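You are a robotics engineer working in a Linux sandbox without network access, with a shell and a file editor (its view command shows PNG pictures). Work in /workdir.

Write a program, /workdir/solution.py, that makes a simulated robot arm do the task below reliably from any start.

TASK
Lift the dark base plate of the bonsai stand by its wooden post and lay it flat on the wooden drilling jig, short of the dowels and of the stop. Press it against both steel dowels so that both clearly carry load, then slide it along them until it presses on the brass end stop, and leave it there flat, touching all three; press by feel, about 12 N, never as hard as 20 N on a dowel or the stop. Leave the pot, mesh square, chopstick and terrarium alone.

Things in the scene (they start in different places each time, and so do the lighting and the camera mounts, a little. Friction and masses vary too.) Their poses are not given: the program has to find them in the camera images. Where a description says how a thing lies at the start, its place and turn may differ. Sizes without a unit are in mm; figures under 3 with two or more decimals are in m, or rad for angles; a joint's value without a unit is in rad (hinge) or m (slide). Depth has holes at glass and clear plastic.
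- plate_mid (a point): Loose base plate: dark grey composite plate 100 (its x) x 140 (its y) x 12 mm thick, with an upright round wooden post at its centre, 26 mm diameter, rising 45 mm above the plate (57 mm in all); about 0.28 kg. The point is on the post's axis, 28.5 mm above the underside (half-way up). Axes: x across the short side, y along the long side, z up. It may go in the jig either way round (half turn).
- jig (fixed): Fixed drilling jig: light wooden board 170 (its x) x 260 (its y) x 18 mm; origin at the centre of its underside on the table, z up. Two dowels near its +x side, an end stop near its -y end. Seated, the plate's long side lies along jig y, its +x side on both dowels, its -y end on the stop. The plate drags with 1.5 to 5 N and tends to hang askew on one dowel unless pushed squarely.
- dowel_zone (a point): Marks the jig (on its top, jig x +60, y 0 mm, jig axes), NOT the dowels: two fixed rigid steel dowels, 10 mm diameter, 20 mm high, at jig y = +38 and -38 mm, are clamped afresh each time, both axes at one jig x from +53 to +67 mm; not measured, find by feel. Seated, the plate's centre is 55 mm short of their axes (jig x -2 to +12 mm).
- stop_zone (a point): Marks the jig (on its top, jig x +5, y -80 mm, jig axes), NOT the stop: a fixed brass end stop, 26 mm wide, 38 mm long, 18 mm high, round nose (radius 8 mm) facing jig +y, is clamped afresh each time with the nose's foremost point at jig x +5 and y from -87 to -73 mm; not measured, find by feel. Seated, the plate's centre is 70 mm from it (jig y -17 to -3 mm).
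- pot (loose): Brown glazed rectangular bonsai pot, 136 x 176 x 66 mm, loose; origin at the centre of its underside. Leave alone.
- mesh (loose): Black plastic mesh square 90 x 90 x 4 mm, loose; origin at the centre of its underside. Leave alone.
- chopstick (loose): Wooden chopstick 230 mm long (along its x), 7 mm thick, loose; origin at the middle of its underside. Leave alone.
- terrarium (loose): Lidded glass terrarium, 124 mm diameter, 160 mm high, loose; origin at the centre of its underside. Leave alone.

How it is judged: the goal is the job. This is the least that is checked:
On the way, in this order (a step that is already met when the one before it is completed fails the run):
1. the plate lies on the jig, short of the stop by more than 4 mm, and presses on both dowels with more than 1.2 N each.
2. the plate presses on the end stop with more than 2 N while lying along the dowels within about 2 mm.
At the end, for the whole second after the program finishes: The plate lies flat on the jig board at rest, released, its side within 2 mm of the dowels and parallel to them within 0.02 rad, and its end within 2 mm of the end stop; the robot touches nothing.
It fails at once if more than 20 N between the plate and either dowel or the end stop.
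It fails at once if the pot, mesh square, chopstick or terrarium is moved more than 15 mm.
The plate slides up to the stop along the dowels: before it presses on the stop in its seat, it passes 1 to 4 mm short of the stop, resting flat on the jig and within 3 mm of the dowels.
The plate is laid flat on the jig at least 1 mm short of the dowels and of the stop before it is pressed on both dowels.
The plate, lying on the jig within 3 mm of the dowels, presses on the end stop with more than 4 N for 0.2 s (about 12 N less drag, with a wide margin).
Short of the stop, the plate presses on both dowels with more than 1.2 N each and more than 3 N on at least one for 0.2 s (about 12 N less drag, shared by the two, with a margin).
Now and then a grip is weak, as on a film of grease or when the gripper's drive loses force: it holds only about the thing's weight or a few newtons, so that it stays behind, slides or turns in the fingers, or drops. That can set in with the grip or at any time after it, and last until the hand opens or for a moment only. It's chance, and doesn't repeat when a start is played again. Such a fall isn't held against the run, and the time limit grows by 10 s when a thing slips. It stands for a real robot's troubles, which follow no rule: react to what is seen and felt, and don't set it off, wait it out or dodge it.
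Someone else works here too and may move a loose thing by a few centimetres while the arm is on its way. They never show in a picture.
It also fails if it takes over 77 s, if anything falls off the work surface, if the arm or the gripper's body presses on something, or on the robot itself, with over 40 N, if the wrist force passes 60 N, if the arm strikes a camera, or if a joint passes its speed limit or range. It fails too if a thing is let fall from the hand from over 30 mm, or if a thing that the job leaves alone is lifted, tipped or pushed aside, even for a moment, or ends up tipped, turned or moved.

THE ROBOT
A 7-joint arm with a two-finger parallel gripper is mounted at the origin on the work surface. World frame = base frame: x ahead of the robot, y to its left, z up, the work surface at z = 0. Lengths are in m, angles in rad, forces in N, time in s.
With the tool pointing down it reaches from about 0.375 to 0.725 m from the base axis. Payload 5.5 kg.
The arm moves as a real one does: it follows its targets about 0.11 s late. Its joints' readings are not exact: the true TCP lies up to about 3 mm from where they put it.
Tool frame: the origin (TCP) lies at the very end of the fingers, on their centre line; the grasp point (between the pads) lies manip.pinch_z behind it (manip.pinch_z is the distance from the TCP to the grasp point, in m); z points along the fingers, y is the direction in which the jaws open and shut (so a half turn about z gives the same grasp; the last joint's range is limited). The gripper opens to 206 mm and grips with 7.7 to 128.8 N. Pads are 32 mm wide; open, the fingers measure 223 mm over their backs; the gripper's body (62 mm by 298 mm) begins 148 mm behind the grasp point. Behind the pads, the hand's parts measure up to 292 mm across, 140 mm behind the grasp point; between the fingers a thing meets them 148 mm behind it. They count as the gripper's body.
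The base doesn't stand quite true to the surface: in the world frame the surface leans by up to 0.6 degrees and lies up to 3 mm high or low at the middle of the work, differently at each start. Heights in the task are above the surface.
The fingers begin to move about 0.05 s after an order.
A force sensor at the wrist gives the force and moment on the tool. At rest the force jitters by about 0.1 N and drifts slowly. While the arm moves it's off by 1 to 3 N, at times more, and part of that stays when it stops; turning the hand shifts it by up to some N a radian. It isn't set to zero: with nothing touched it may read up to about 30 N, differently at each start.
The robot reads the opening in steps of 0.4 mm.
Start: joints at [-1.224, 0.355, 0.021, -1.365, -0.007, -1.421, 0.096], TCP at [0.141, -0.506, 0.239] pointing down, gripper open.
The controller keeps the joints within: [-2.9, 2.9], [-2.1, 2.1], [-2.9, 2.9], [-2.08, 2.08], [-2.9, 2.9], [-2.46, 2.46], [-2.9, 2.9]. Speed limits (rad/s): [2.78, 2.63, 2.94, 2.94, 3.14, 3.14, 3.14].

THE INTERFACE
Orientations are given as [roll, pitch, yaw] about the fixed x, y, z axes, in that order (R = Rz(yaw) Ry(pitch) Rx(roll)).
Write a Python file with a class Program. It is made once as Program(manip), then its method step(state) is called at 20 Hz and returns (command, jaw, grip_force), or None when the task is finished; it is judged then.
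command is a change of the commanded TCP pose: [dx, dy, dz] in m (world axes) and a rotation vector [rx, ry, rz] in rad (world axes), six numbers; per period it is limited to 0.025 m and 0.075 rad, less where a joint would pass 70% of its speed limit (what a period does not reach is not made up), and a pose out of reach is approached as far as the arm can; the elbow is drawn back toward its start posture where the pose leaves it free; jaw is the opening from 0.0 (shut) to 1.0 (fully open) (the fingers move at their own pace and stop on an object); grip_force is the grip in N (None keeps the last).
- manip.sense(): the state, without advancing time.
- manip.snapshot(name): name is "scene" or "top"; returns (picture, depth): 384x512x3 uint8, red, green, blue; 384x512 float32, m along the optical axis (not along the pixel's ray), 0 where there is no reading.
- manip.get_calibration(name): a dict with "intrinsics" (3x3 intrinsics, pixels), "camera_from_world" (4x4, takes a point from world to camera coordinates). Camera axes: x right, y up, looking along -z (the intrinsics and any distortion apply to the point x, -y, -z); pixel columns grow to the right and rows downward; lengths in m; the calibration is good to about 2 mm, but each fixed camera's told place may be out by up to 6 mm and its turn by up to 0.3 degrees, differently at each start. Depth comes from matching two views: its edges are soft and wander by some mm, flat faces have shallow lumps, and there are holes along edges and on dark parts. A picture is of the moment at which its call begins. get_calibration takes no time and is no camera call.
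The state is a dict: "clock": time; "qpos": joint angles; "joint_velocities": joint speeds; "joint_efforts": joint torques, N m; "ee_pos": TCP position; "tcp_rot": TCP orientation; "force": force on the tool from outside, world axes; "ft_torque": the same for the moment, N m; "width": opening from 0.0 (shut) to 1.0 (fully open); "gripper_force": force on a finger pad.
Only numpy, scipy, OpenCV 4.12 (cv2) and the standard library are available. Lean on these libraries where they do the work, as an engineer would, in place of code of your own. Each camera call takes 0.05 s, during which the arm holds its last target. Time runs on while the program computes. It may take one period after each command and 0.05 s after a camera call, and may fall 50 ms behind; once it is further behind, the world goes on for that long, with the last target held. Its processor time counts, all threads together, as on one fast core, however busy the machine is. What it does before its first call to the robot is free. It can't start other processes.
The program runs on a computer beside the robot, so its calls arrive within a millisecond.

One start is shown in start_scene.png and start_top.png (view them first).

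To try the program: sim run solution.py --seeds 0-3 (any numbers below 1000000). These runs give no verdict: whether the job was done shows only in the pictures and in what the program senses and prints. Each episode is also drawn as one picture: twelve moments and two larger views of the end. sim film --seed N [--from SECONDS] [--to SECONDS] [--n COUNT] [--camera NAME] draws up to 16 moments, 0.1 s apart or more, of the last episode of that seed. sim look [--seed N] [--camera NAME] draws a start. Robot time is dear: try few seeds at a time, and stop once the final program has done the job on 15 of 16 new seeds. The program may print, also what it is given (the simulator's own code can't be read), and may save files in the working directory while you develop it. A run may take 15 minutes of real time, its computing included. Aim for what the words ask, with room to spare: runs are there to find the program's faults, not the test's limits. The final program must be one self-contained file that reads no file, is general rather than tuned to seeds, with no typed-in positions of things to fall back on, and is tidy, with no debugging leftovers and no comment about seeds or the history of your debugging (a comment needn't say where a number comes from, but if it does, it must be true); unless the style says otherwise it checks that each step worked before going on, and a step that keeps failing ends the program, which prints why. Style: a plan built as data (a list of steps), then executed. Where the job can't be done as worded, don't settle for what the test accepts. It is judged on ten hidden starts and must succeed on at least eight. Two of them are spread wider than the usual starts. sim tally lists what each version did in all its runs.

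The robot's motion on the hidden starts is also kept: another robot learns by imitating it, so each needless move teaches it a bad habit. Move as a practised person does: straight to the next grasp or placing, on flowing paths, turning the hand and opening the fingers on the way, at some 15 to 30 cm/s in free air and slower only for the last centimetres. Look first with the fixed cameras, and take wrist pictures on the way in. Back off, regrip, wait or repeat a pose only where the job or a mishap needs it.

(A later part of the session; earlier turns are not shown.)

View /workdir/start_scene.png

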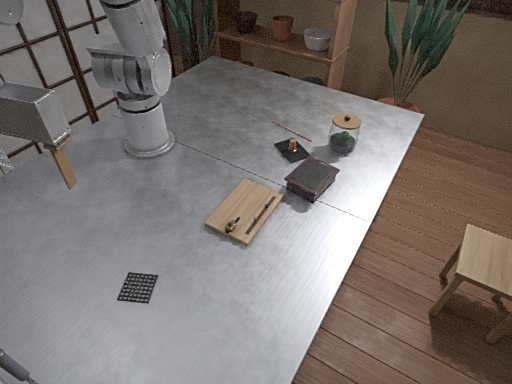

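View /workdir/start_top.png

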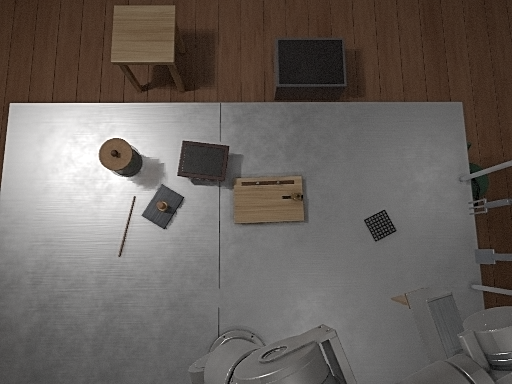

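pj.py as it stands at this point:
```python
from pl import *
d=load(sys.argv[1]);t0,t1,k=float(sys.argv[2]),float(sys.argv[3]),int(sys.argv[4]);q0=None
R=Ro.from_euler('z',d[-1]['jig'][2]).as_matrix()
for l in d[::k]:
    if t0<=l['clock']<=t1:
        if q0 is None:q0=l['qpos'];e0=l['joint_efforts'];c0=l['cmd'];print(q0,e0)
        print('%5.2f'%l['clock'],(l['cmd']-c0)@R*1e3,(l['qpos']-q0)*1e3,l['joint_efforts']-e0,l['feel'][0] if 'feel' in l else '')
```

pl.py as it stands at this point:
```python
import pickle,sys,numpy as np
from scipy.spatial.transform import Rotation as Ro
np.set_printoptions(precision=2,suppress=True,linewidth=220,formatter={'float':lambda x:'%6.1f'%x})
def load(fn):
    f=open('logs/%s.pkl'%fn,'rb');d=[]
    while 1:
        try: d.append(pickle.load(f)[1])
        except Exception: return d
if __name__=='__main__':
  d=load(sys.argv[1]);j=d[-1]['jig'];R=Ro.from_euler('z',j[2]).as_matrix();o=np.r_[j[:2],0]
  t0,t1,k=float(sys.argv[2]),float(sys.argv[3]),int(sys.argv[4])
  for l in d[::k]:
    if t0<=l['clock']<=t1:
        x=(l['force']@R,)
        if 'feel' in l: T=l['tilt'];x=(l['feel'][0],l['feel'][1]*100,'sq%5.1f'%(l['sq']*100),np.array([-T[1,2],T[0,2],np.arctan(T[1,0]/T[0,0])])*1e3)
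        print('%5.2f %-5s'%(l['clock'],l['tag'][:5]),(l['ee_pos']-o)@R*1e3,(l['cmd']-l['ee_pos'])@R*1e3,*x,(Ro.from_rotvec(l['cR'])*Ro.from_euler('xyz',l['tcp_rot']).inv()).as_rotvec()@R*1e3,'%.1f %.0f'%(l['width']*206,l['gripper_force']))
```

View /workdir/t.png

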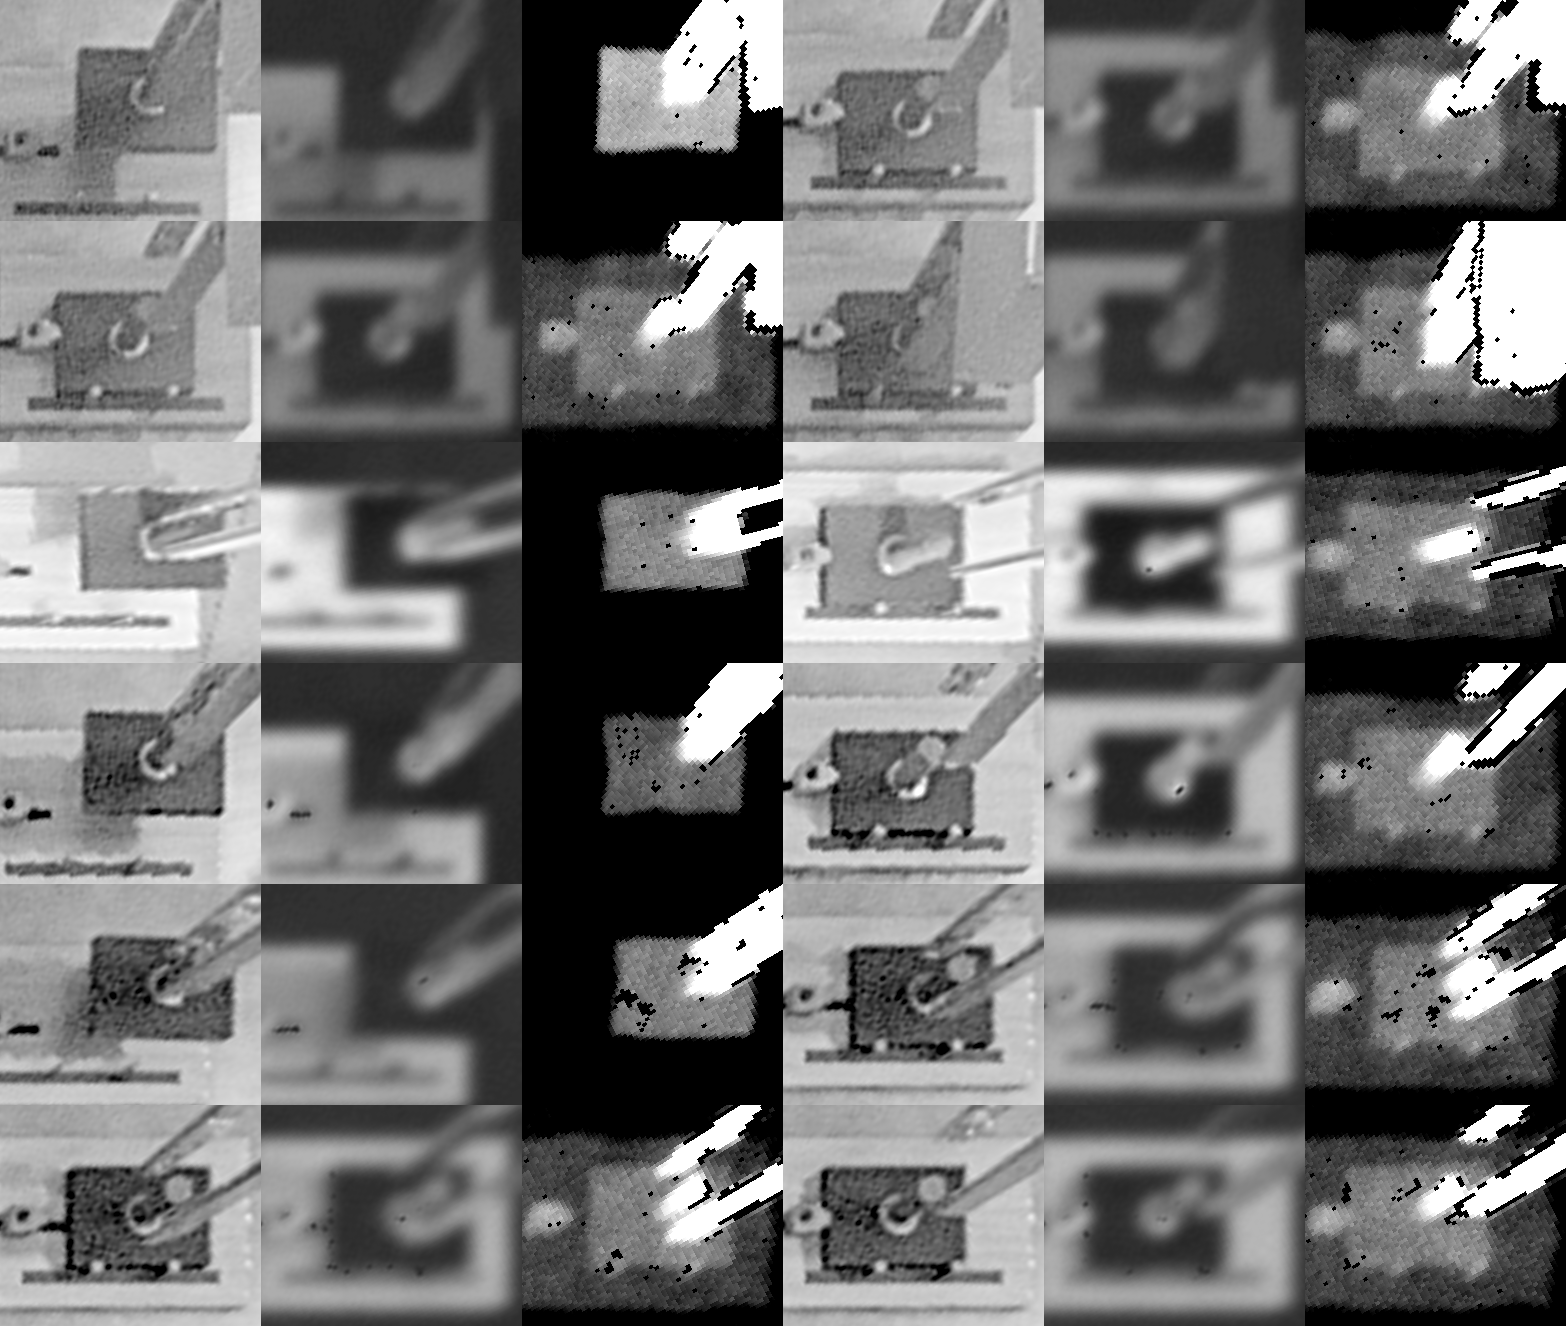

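```bash
cd /workdir; python3 pj.py 83905561 13 22 3; python3 pl.py 83905561 20.3 21.6 2; python3 pl.py 83895495 4.8 10.2 3
```

```text
[  -0.4    0.7    0.1   -1.4   -0.0   -1.1   -1.6] [  17.6  -51.2  -18.2   34.9    3.5   -3.1   -0.5]
13.12 [   0.0    0.0    0.0] [   0.0    0.0    0.0    0.0    0.0    0.0    0.0] [   0.0    0.0    0.0    0.0    0.0    0.0    0.0] [  -4.3    0.5   11.3]
13.27 [   0.5   -0.0    0.2] [   0.2    1.8   -0.3    3.2    0.0   -3.1   -0.0] [  -0.0   -0.3    0.4    0.6    0.1    1.4    0.0] [  -7.5    0.9   14.0]
13.42 [   0.8   -0.0    0.3] [   0.5    2.8   -0.6    5.0    0.0   -4.8   -1.1] [  -0.1   -0.9    0.7    1.9    0.3    1.7    0.1] [  -8.4    0.5   12.4]
13.57 [   1.1   -0.0    0.3] [   0.6    3.2   -0.8    5.9   -0.0   -5.5   -3.3] [   0.6   -2.4    0.9    1.9    0.4    2.0    0.1] [  -9.2   -0.1   11.5]
13.72 [   1.6   -0.0    0.3] [   0.6    3.3   -1.0    5.9   -0.0   -5.4   -6.4] [   0.6   -4.1    0.7    0.8    0.7    3.4    0.1] [  -6.1   -0.7    8.5]
13.87 [   2.3   -0.0    0.3] [   0.7    3.3   -1.2    6.0    0.1   -5.4   -8.7] [   0.9   -1.9    0.6    2.2    0.7    4.7    0.0] [  -3.8   -2.2    6.6]
14.02 [   3.0   -0.0    0.3] [   0.9    3.3   -1.7    6.3    0.7   -5.4  -10.7] [   1.6   -3.2    1.2    1.2    0.4    7.2    0.0] [  -5.0   -1.9    4.6]
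14.17 [   3.8   -0.0    0.3] [   1.1    3.3   -1.8    6.3    1.1   -5.4  -13.1] [   1.1    0.5    1.3    4.0    0.3   10.2    0.0] [  -4.9   -1.6    5.3]
14.32 [   3.5   -0.0    0.9] [   1.3    3.9   -2.1    6.9    1.3   -5.6  -14.4] [   1.0   -1.4    2.5    4.8   -0.0   10.7   -0.1] [ -18.0    0.3   21.0]
14.47 [   3.3   -0.0    1.3] [   1.7    3.9   -2.9    6.9    1.9   -5.5  -15.6] [   1.2  -14.1    2.0    3.8    0.2    9.7   -0.1] [ -11.6   -0.6   13.5]
14.62 [   3.6   -0.0    1.3] [   2.1    3.9   -3.5    6.9    2.3   -5.4  -16.2] [   1.4  -13.7    1.7    4.5    0.4    9.3   -0.1] [  -8.1   -1.5    9.1]
14.77 [   3.7   -0.0    1.3] [   2.4    3.9   -4.1    7.2    2.7   -5.5  -16.7] [   1.5  -10.3    2.0    5.4    0.1    9.2   -0.1] [ -10.1   -1.3    7.1]
14.92 [   3.8   -0.0    1.3] [   2.7    3.9   -4.5    7.4    3.1   -5.5  -17.3] [   1.7   -7.6    1.9    6.4    0.2    9.0   -0.1] [ -11.2   -1.5    6.1]
15.07 [   3.8   -0.0    1.3] [   3.0    3.9   -5.0    7.6    3.4   -5.5  -17.8] [   1.8   -5.9    1.9    7.0    0.1    8.9   -0.1] [ -11.5   -1.5    4.8]
15.22 [   3.8   -0.4    1.2] [   3.2    3.9   -5.4    7.7    3.7   -5.5  -18.3] [   1.8   -4.2    1.8    7.3    0.1    8.8   -0.1] [ -11.2   -1.7    3.4]
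15.37 [   3.7   -1.4    1.1] [   3.3    3.9   -5.9    7.8    4.2   -5.5  -19.4] [  -4.0   -3.0    1.3    7.2   -0.2    9.0   -0.2] [ -10.4   -1.2    2.3]
15.52 [   3.4   -2.5    1.1] [   3.3    4.4   -6.4    8.0    4.9   -5.5  -21.3] [ -11.1   -5.4    1.0    6.5   -0.6    9.3   -0.2] [ -13.2    0.4    9.0]
15.67 [   3.2   -3.5    1.0] [   3.4    4.4   -6.8    8.1    5.6   -5.5  -23.2] [ -17.8   -6.0    0.2    5.6   -0.9    9.5   -0.3] [  -9.8    1.0    6.3]
15.82 [   3.2   -4.6    1.0] [   3.3    4.4   -7.2    8.2    6.0   -5.5  -25.1] [ -25.1   -3.3   -0.4    5.9   -1.1    9.4   -0.3] [ -10.0    1.6    5.7]
15.97 [   3.1   -5.5    1.0] [   3.3    4.4   -7.6    8.4    6.6   -5.5  -26.9] [ -31.8   -2.0   -0.5    6.6   -1.4    9.3   -0.3] [ -10.6    2.4    4.7]
16.12 [   3.0   -6.4    1.0] [   3.4    4.5   -7.9    8.5    7.0   -5.5  -28.7] [ -37.9   -3.2   -0.9    6.6   -1.6    9.3   -0.4] [ -10.7    3.0    5.3]
16.27 [   2.7   -7.0    1.0] [   2.9    4.8   -8.2    8.6    7.8   -5.5  -30.3] [ -38.0   -4.7   -1.8    5.8   -2.4    9.5   -0.4] [ -12.6    5.0   10.2]
16.42 [   2.5   -7.8    1.0] [   2.1    4.8   -8.7    8.7    7.9   -5.5  -31.9] [ -37.4   -6.4   -1.5    4.4   -1.8    9.8   -0.3] [  -9.6    3.4    7.2]
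16.57 [   2.5   -8.6    1.0] [   1.1    4.8   -9.1    8.7    7.9   -5.4  -33.5] [ -37.2   -4.4   -1.4    5.4   -1.5    9.7   -0.2] [  -6.8    2.9    4.6]
16.72 [   2.5   -9.5    0.8] [  -0.2    4.8   -9.4    9.1    7.9   -5.4  -35.0] [ -36.7   -2.5   -1.3    5.1   -1.2    9.6   -0.2] [  -7.3    2.3    1.8]
16.87 [   2.5  -10.3    0.8] [  -1.5    5.4   -9.7    9.5    7.9   -5.5  -36.6] [ -37.1   -4.7   -1.6    4.9   -1.2    9.7   -0.3] [  -9.7    3.8    8.4]
17.02 [   2.4  -11.0    0.8] [  -2.6    5.6   -9.8    9.8    8.7   -5.5  -37.9] [ -37.4   -3.4   -1.7    4.9   -1.9    9.6   -0.3] [  -9.9    4.1    8.5]
17.17 [   2.4  -11.7    0.8] [  -3.5    5.7  -10.1   10.0    8.7   -5.5  -39.3] [ -37.5   -3.6   -1.5    5.0   -1.7    9.5   -0.2] [  -9.3    3.7    7.7]
17.32 [   2.4  -12.4    0.8] [  -4.6    5.9  -10.4   10.2    8.7   -5.5  -40.6] [ -37.4   -3.7   -1.6    5.1   -1.5    9.3   -0.2] [ -10.0    4.0    8.3]
17.47 [   2.3  -13.2    0.8] [  -5.6    6.1  -10.6   10.5    8.7   -5.5  -41.9] [ -37.4   -3.7   -1.6    5.1   -1.3    9.2   -0.2] [  -9.6    3.5    7.9]
17.62 [   2.3  -13.9    0.7] [  -6.7    6.2  -10.8   10.7    8.7   -5.5  -43.3] [ -37.4   -3.8   -1.5    5.1   -1.1    9.1   -0.2] [  -9.8    3.7    7.3]
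17.77 [   2.2  -14.6    0.7] [  -7.9    6.4  -11.0   11.0    9.1   -5.5  -44.6] [ -37.4   -3.8   -1.6    5.0   -2.0    9.0   -0.2] [ -10.4    4.0    8.2]
17.92 [   2.1  -15.4    0.7] [  -9.0    6.5  -11.2   11.2    9.4   -5.5  -46.0] [ -37.3   -3.8   -1.6    4.9   -1.7    8.9   -0.2] [  -9.3    3.9    7.2]
18.07 [   2.1  -16.1    0.7] [ -10.1    6.7  -11.4   11.4    9.4   -5.5  -47.3] [ -37.4   -3.9   -1.5    5.0   -1.7    8.8   -0.2] [  -9.5    4.2    8.0]
18.22 [   2.1  -16.8    0.7] [ -11.1    6.8  -11.5   11.7    9.4   -5.5  -48.5] [ -37.4   -3.8   -1.6    5.1   -1.5    8.7   -0.2] [ -10.0    4.0    8.2]
18.37 [   2.0  -17.5    0.7] [ -12.2    7.0  -11.6   11.9    9.4   -5.5  -49.8] [ -37.5   -3.8   -1.5    5.1   -1.4    8.5   -0.2] [  -9.6    3.6    7.9]
18.52 [   2.0  -18.2    0.7] [ -13.3    7.1  -11.7   12.2    9.4   -5.5  -51.0] [ -37.4   -3.9   -1.6    5.2   -1.3    8.4   -0.2] [  -9.7    3.8    8.1]
18.67 [   1.9  -18.9    0.7] [ -14.5    7.3  -11.9   12.4    9.4   -5.5  -52.3] [ -37.3   -3.9   -1.6    5.2   -1.2    8.2   -0.2] [ -10.1    4.0    8.0]
18.82 [   1.8  -19.5    0.7] [ -15.5    7.4  -11.9   12.6   10.2   -5.5  -53.5] [ -38.3   -3.3   -2.0    5.1   -2.6    8.1   -0.2] [ -11.1    6.6    9.9]
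18.97 [   1.7  -19.8    0.7] [ -16.1    7.3  -11.8   12.7   11.0   -5.5  -54.5] [ -39.6   -4.1   -2.7    4.5   -3.3    8.3   -0.2] [ -10.8    8.5   11.8]
19.12 [   1.6  -20.0    0.8] [ -16.3    7.3  -11.9   12.7   11.2   -5.5  -55.1] [ -40.4   -5.7   -3.3    4.0   -3.4    8.3   -0.2] [ -10.1    9.1   13.1]
19.27 [   1.5  -20.2    1.0] [ -16.4    7.3  -11.9   12.7   11.4   -5.5  -55.5] [ -40.8   -7.5   -3.7    4.0   -3.6    8.1   -0.2] [  -9.9    9.6   14.1]
19.42 [   1.5  -20.3    1.3] [ -16.5    7.3  -11.8   12.8   11.6   -5.5  -55.8] [ -41.0   -9.9   -4.1    4.0   -3.7    7.5   -0.2] [ -10.6    9.9   13.9]
19.57 [   1.3  -20.4    1.4] [ -16.7    7.3  -11.8   12.8   11.8   -5.5  -56.1] [ -40.9  -13.5   -4.6    3.8   -3.9    7.2   -0.3] [ -11.4   10.3   13.9]
19.72 [   1.1  -20.5    1.7] [ -16.8    7.3  -11.8   12.8   12.0   -5.5  -56.4] [ -41.1  -17.7   -5.3    2.8   -3.9    7.0   -0.2] [ -11.3   10.4   14.6]
19.87 [   0.9  -20.6    1.9] [ -16.9    7.3  -11.8   12.8   12.1   -5.5  -56.6] [ -41.1  -22.3   -5.9    2.1   -3.9    6.6   -0.3] [ -11.0   10.3   15.1]
20.02 [   0.8  -20.7    2.3] [ -17.0    7.3  -11.8   12.8   12.2   -5.5  -56.9] [ -41.2  -26.8   -6.4    1.9   -3.9    6.1   -0.2] [ -10.9   10.7   15.7]
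20.17 [   0.7  -20.8    2.7] [ -17.0    7.3  -11.8   12.8   12.3   -5.5  -57.1] [ -41.3  -31.7   -6.8    1.9   -3.9    5.4   -0.2] [ -10.7   10.8   16.3]
20.32 [   0.6  -20.8    3.1] [ -17.1    7.3  -11.8   12.8   12.4   -5.5  -57.3] [ -41.4  -37.1   -7.2    2.2   -3.9    4.5   -0.2] [ -10.5   10.8   17.0]
20.47 [   0.9  -13.4    0.4] [ -17.2    7.3  -11.8   12.8   12.5   -5.5  -57.5] [ -28.3  -27.4   -0.8    3.1   -3.5    3.6   -0.2] 
20.62 [   0.9  -13.4    1.5] [ -17.2    7.4  -11.9   14.0   12.5   -5.3  -58.0] [ -21.7  -11.2   15.5   -0.8   -2.3    2.6    0.1] 
20.77 [   0.9  -13.4   11.5] [ -17.2    7.4  -11.9   15.2   12.5   -6.3  -58.0] [ -35.2  -60.1   24.1    5.1   -3.0   -3.9    0.2] 
20.92 [   0.9  -13.4   33.7] [ -18.4    1.0  -10.1   25.3   12.5  -32.2  -58.0] [ -38.1 -113.5   27.8   12.4   -4.4   -3.3    0.5] 
21.07 [   0.9  -13.4   51.7] [ -21.9  -24.5   -4.7   52.5   12.5  -80.3  -58.0] [ -35.0  -58.7   25.2    1.5   -6.3   -1.9    1.0] 
21.22 [   0.9  -13.4   57.4] [ -24.5  -45.4   -0.9   78.7   12.5 -119.3  -56.5] [ -35.3  -36.7   26.0  -10.9   -9.6   -1.0    1.0] 
21.42 [   3.8  -12.7   56.6] [ -26.5  -50.5    1.7   84.5   11.4 -132.4  -55.6] [ -38.8  -36.7   27.1   -6.0   -8.7    2.5    0.8] 
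21.57 [   4.6  -13.0   57.1] [ -28.4  -50.5    3.0   84.5   11.4 -132.4  -55.6] [ -34.0  -29.6   25.7   -7.8   -7.7    7.0    0.4] 
21.77 [   9.6  -14.8   58.0] [ -28.8  -50.2    3.5   86.0   11.4 -132.1  -54.8] [ -37.4   17.2   27.1   18.5   -9.2    1.9    1.2] 
21.92 [  11.0  -15.3   45.7] [ -29.3  -40.5    4.0  106.6   10.8 -134.9  -27.1] [  -1.5   20.0   -0.7  -13.5   -9.9    1.0    1.2] 
20.32 slide [   5.1   -2.6   43.8] [  -0.3   -7.4    2.7] [ -10.5   10.8   17.0] [ -30.4  -16.5  -24.0] sq-80.5 [   4.9    4.1   24.5] [  -5.1   -3.3   -8.0] 25.3 40
20.42 relea [   5.1   -2.6   43.8] [   0.0    0.0    0.0] [ -10.7    9.2   -6.6] [   0.0    0.0    0.0] 25.3 40
20.52 relea [   5.3   -2.7   43.8] [  -0.2    0.1   -0.1] [  -0.2   -1.8  -21.2] [   0.1    0.4   -0.4] 31.0 0
20.62 relea [   6.0   -2.7   44.1] [  -0.8    0.2    0.7] [   0.2   -1.6  -21.4] [   0.1    1.3   -0.4] 50.5 0
20.72 relea [   6.2   -2.7   44.3] [  -1.1    0.2    5.7] [  -0.1   -1.4  -21.6] [   0.2    1.8   -0.4] 55.5 0
20.82 relea [   5.0   -2.7   45.2] [   0.2    0.1   15.8] [  -0.2   -1.7  -22.7] [  -0.0   -1.8   -0.4] 55.9 0
20.92 relea [   2.6   -2.4   51.5] [   2.5   -0.2   25.5] [  -0.7   -1.8  -24.0] [  -1.0   -7.8   -0.6] 55.9 0
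21.02 relea [   3.4   -2.0   66.4] [   1.8   -0.6   24.0] [  -0.5   -1.4  -22.1] [  -2.2   -6.0   -1.1] 55.9 0
21.12 relea [   6.1   -2.0   84.1] [  -1.0   -0.6   14.2] [   0.6   -1.1  -20.3] [  -2.6    0.5   -1.1] 55.9 0
21.22 relea [   8.0   -1.9   96.6] [  -2.8   -0.6    4.1] [   1.1   -1.7  -19.2] [  -2.9    5.2    0.1] 55.9 0
21.37 find  [   6.7   -2.0  101.6] [   1.3    0.2   -1.6] [  -0.8   -1.5  -21.3] [   0.3   -2.6   -0.2] 55.9 0
21.47 find  [   6.8   -2.2  101.5] [   1.2    0.4   -1.6] [  -0.3   -1.5  -21.5] [  -0.2   -2.6    0.4] 55.9 0
21.57 reach [   6.8   -2.4  101.5] [   2.1    0.3   -1.0] [   0.1   -1.1  -21.6] [  -0.7   -2.5   -0.1] 55.9 0
 4.98 reach [-157.6  447.6   36.4] [  -1.3    0.2   -4.4] [   0.5   -5.5  -18.9] [   0.8    2.3   -0.3] 86.1 0
 5.13 reach [-158.1  448.0   33.2] [  -0.8   -0.2   -3.8] [   0.3   -5.6  -18.2] [  -0.1    1.7   -0.5] 86.1 0
 5.28 grip  [-158.7  447.0   30.0] [  -0.2    0.8   -0.6] [   0.3   -5.5  -18.2] [   1.5    0.3    0.0] 80.4 0
 5.43 grip  [-160.2  445.8   28.8] [   1.2    2.0    0.7] [   0.1   -5.2  -18.0] [   3.7   -1.9   -0.3] 45.5 0
 5.58 carry [-160.5  445.7   28.7] [   1.6    2.0    2.1] [  -1.0   -0.2   -0.1] [  -1.4  -24.8   -0.6] sq 43.9 [  -0.0   -0.0  141.2] [   3.6   -2.2   -0.5] 25.6 20
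 5.73 carry [-158.7  447.8   30.3] [  -0.2   -0.1   10.2] [  -0.1   -0.7   -0.2] [  15.2    1.9    0.7] sq  7.9 [   3.7   -2.8  140.8] [  -0.1    0.6   -0.1] 25.6 20
 5.88 carry [-160.3  446.5   36.6] [   1.4    1.1   23.4] [   0.0   -0.9   -2.4] [  20.9    5.2   -0.5] sq  3.0 [  -0.9    2.5  140.7] [   4.5   -4.7   -0.1] 25.6 20
 6.03 carry [-158.9  447.3   58.1] [   2.8   -8.1   15.6] [  -0.6    0.5    1.4] [ -12.8  -21.2   -0.9] sq 21.3 [   2.0   -0.5  141.4] [   1.6   -1.6   -1.4] 25.6 20
 6.18 carry [-156.5  444.1   76.2] [   8.0  -27.9    8.4] [  -1.9    2.5   -0.1] [ -55.2  -38.5   -0.2] sq 73.8 [   8.1   -5.8  147.9] [  -4.5    3.8  -10.9] 25.6 20
 6.33 carry [-147.7  421.1   87.3] [  11.3  -41.1    4.0] [  -0.4    2.4    0.3] [ -51.6   -8.3   -0.2] sq  5.1 [   8.5   -6.8  144.8] [  -5.1    5.0  -15.6] 25.6 20
 6.48 carry [-136.7  380.7   93.2] [  13.4  -40.4    0.6] [   0.1    1.3    1.0] [ -35.3    3.6    0.1] sq-11.3 [   2.5   -2.8  133.1] [   0.6    1.1  -16.5] 25.6 20
 6.63 carry [-124.6  338.0   96.1] [  14.6  -37.7   -1.8] [  -0.6   -1.0    0.1] [  28.5  -19.7    0.5] sq 25.2 [  -1.4    0.7  118.0] [   4.0   -2.1  -16.9] 25.6 20
 6.78 carry [-111.4  298.2   96.4] [  14.5  -37.7   -2.2] [   0.4    0.4   -0.4] [ -11.3    9.4   -0.3] sq-13.5 [  -1.5    1.2  102.0] [   3.6   -2.3  -18.5] 25.6 20
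 6.93 carry [ -98.4  258.4   96.2] [  14.8  -37.8   -2.0] [  -0.1    0.3    0.8] [  -9.6   -2.8   -0.0] sq  0.1 [  -1.8    2.1   84.6] [   3.5   -3.0  -19.4] 25.6 20
 7.08 carry [ -85.3  218.7   96.3] [  14.9  -38.0   -2.0] [  -0.4    0.3   -0.0] [  -8.4  -12.6   -0.4] sq  7.7 [  -2.0    2.6   66.3] [   3.2   -3.2  -19.1] 25.6 20
 7.23 carry [ -73.1  178.6   96.8] [  16.0  -37.7   -2.6] [  -0.8   -0.4   -0.0] [   6.2  -19.4    0.2] sq 16.3 [  -1.9    2.1   48.5] [   2.6   -2.4  -17.8] 25.6 20
 7.38 carry [ -57.9  139.6   98.4] [  14.0  -38.6   -5.0] [  -0.2    0.1    0.2] [  -0.9  -15.0    1.2] sq  4.0 [   0.1   -4.7   32.0] [   0.4    4.6  -15.3] 25.6 20
 7.53 carry [ -43.8  100.1   98.0] [  13.0  -38.4   -7.7] [   0.2   -0.2    0.5] [   4.6    5.0    0.5] sq -0.4 [  -0.3   -5.9   18.0] [   0.5    5.9  -11.6] 25.6 20
 7.68 carry [ -30.7   61.0   94.9] [  10.0  -29.7  -10.7] [   0.3   -1.7    0.8] [  36.9    5.0    1.4] sq  8.0 [  -0.7   -6.0    6.6] [   0.7    6.0   -5.0] 25.6 20
 7.83 carry [ -20.8   29.3   88.9] [   4.4  -14.7  -10.4] [   0.6   -2.8    0.6] [  65.7    8.2    0.6] sq 12.9 [  -0.4   -5.3   -1.8] [   0.4    5.2    3.4] 25.6 20
 8.03 carry [ -19.5   12.2   79.6] [   3.2   -2.3   -7.1] [  -0.9   -0.4   -0.2] [   2.9  -22.4   -0.6] sq  2.8 [  -0.7    4.4   -4.5] [   0.7   -4.5    4.9] 25.6 20
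 8.18 carry [ -13.8   10.3   76.2] [  -2.5   -0.8  -11.6] [   0.8   -0.6    1.5] [  15.3   10.3    0.1] sq  2.0 [  -0.0   -5.8   -1.5] [   0.0    5.8    1.6] 25.6 20
 8.33 carry [ -15.5    9.9   66.3] [  -0.9   -0.4   -6.3] [  -0.3   -0.3   -0.3] [   5.1   -6.4    0.0] sq  1.6 [  -0.8   -1.7    0.2] [   0.8    1.7   -0.2] 25.6 20
 8.48 carry [ -17.2   10.2   59.8] [   0.9   -0.7   -2.5] [   0.0   -0.2   -0.3] [   5.1    2.4   -0.2] sq  0.6 [  -0.7    2.1    1.1] [   0.7   -2.1   -1.1] 25.6 20
 8.63 carry [ -15.9    9.4   57.8] [  -0.4    0.1   -2.2] [  -0.0   -0.5    0.2] [  14.4   -4.0    0.3] sq  2.9 [  -0.9   -0.3    0.3] [   0.9    0.3   -0.3] 25.6 20
 8.78 carry [ -15.8    9.1   56.3] [  -0.5    0.4   -1.7] [  -0.1   -0.3   -0.2] [   7.9   -5.0    0.5] sq  2.3 [  -1.0   -0.6    0.1] [   1.0    0.6   -0.1] 25.6 20
 8.93 lay f [ -16.1    9.1   55.1] [  -0.2    0.4   -1.3] [   0.2    0.3    0.3] [  -8.8    7.7   -0.5] sq -2.2 [  -0.9   -0.1    0.3] [   0.9    0.1   -0.3] 25.6 20
 9.08 lay f [ -16.0    9.1   54.4] [  -0.3    0.4   -1.2] [   0.0    0.3    0.3] [ -10.2    1.1   -0.3] sq -1.9 [  -1.0   -0.2    0.5] [   1.0    0.2   -0.5] 25.6 20
 9.23 lay f [ -16.1    9.1   53.6] [  -0.2    0.4   -1.2] [  -0.0    0.0    0.2] [  -1.5   -0.0    0.6] sq  0.4 [  -1.0   -0.1    0.7] [   1.0    0.1   -0.7] 25.6 20
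 9.38 lay f [ -16.1    9.1   52.8] [  -0.2    0.4   -1.2] [  -0.3   -0.0    0.5] [   0.2  -10.2   -0.3] sq  0.1 [  -1.0   -0.0    0.8] [   1.0    0.0   -0.8] 25.6 20
 9.53 lay f [ -16.1    9.1   52.0] [  -0.2    0.4   -1.1] [  -0.1   -0.2    0.5] [   6.9   -3.2   -0.2] sq  1.1 [  -1.0    0.0    0.4] [   1.0    0.0   -0.4] 25.6 20
 9.68 lay f [ -16.1    9.1   51.2] [  -0.2    0.4   -1.1] [  -0.0    0.1    0.7] [  -3.5    0.0   -0.1] sq -0.7 [  -1.0    0.0    0.2] [   1.0   -0.0   -0.2] 25.6 20
 9.83 lay f [ -16.1    9.1   50.5] [  -0.2    0.4   -1.1] [  -0.1    0.1    0.5] [  -4.3   -3.6   -0.8] sq -1.3 [  -1.0   -0.0    0.1] [   1.0    0.0   -0.1] 25.6 20
 9.98 lay f [ -16.0    9.1   49.9] [  -0.3    0.4   -0.5] [  -2.2    1.2   11.4] [  -4.4    4.6   -1.2] sq -4.7 [  -1.1   -0.2   -0.0] [   1.1    0.2    0.0] 25.6 20
10.13 press [ -16.0    9.1   49.9] [   0.1    0.4   -0.3] [  -2.8    1.1   13.8] [  -5.0    7.1   -1.8] sq -4.6 [  -1.1   -0.2    0.0] [   1.1    0.2   -0.1] 25.6 20
```

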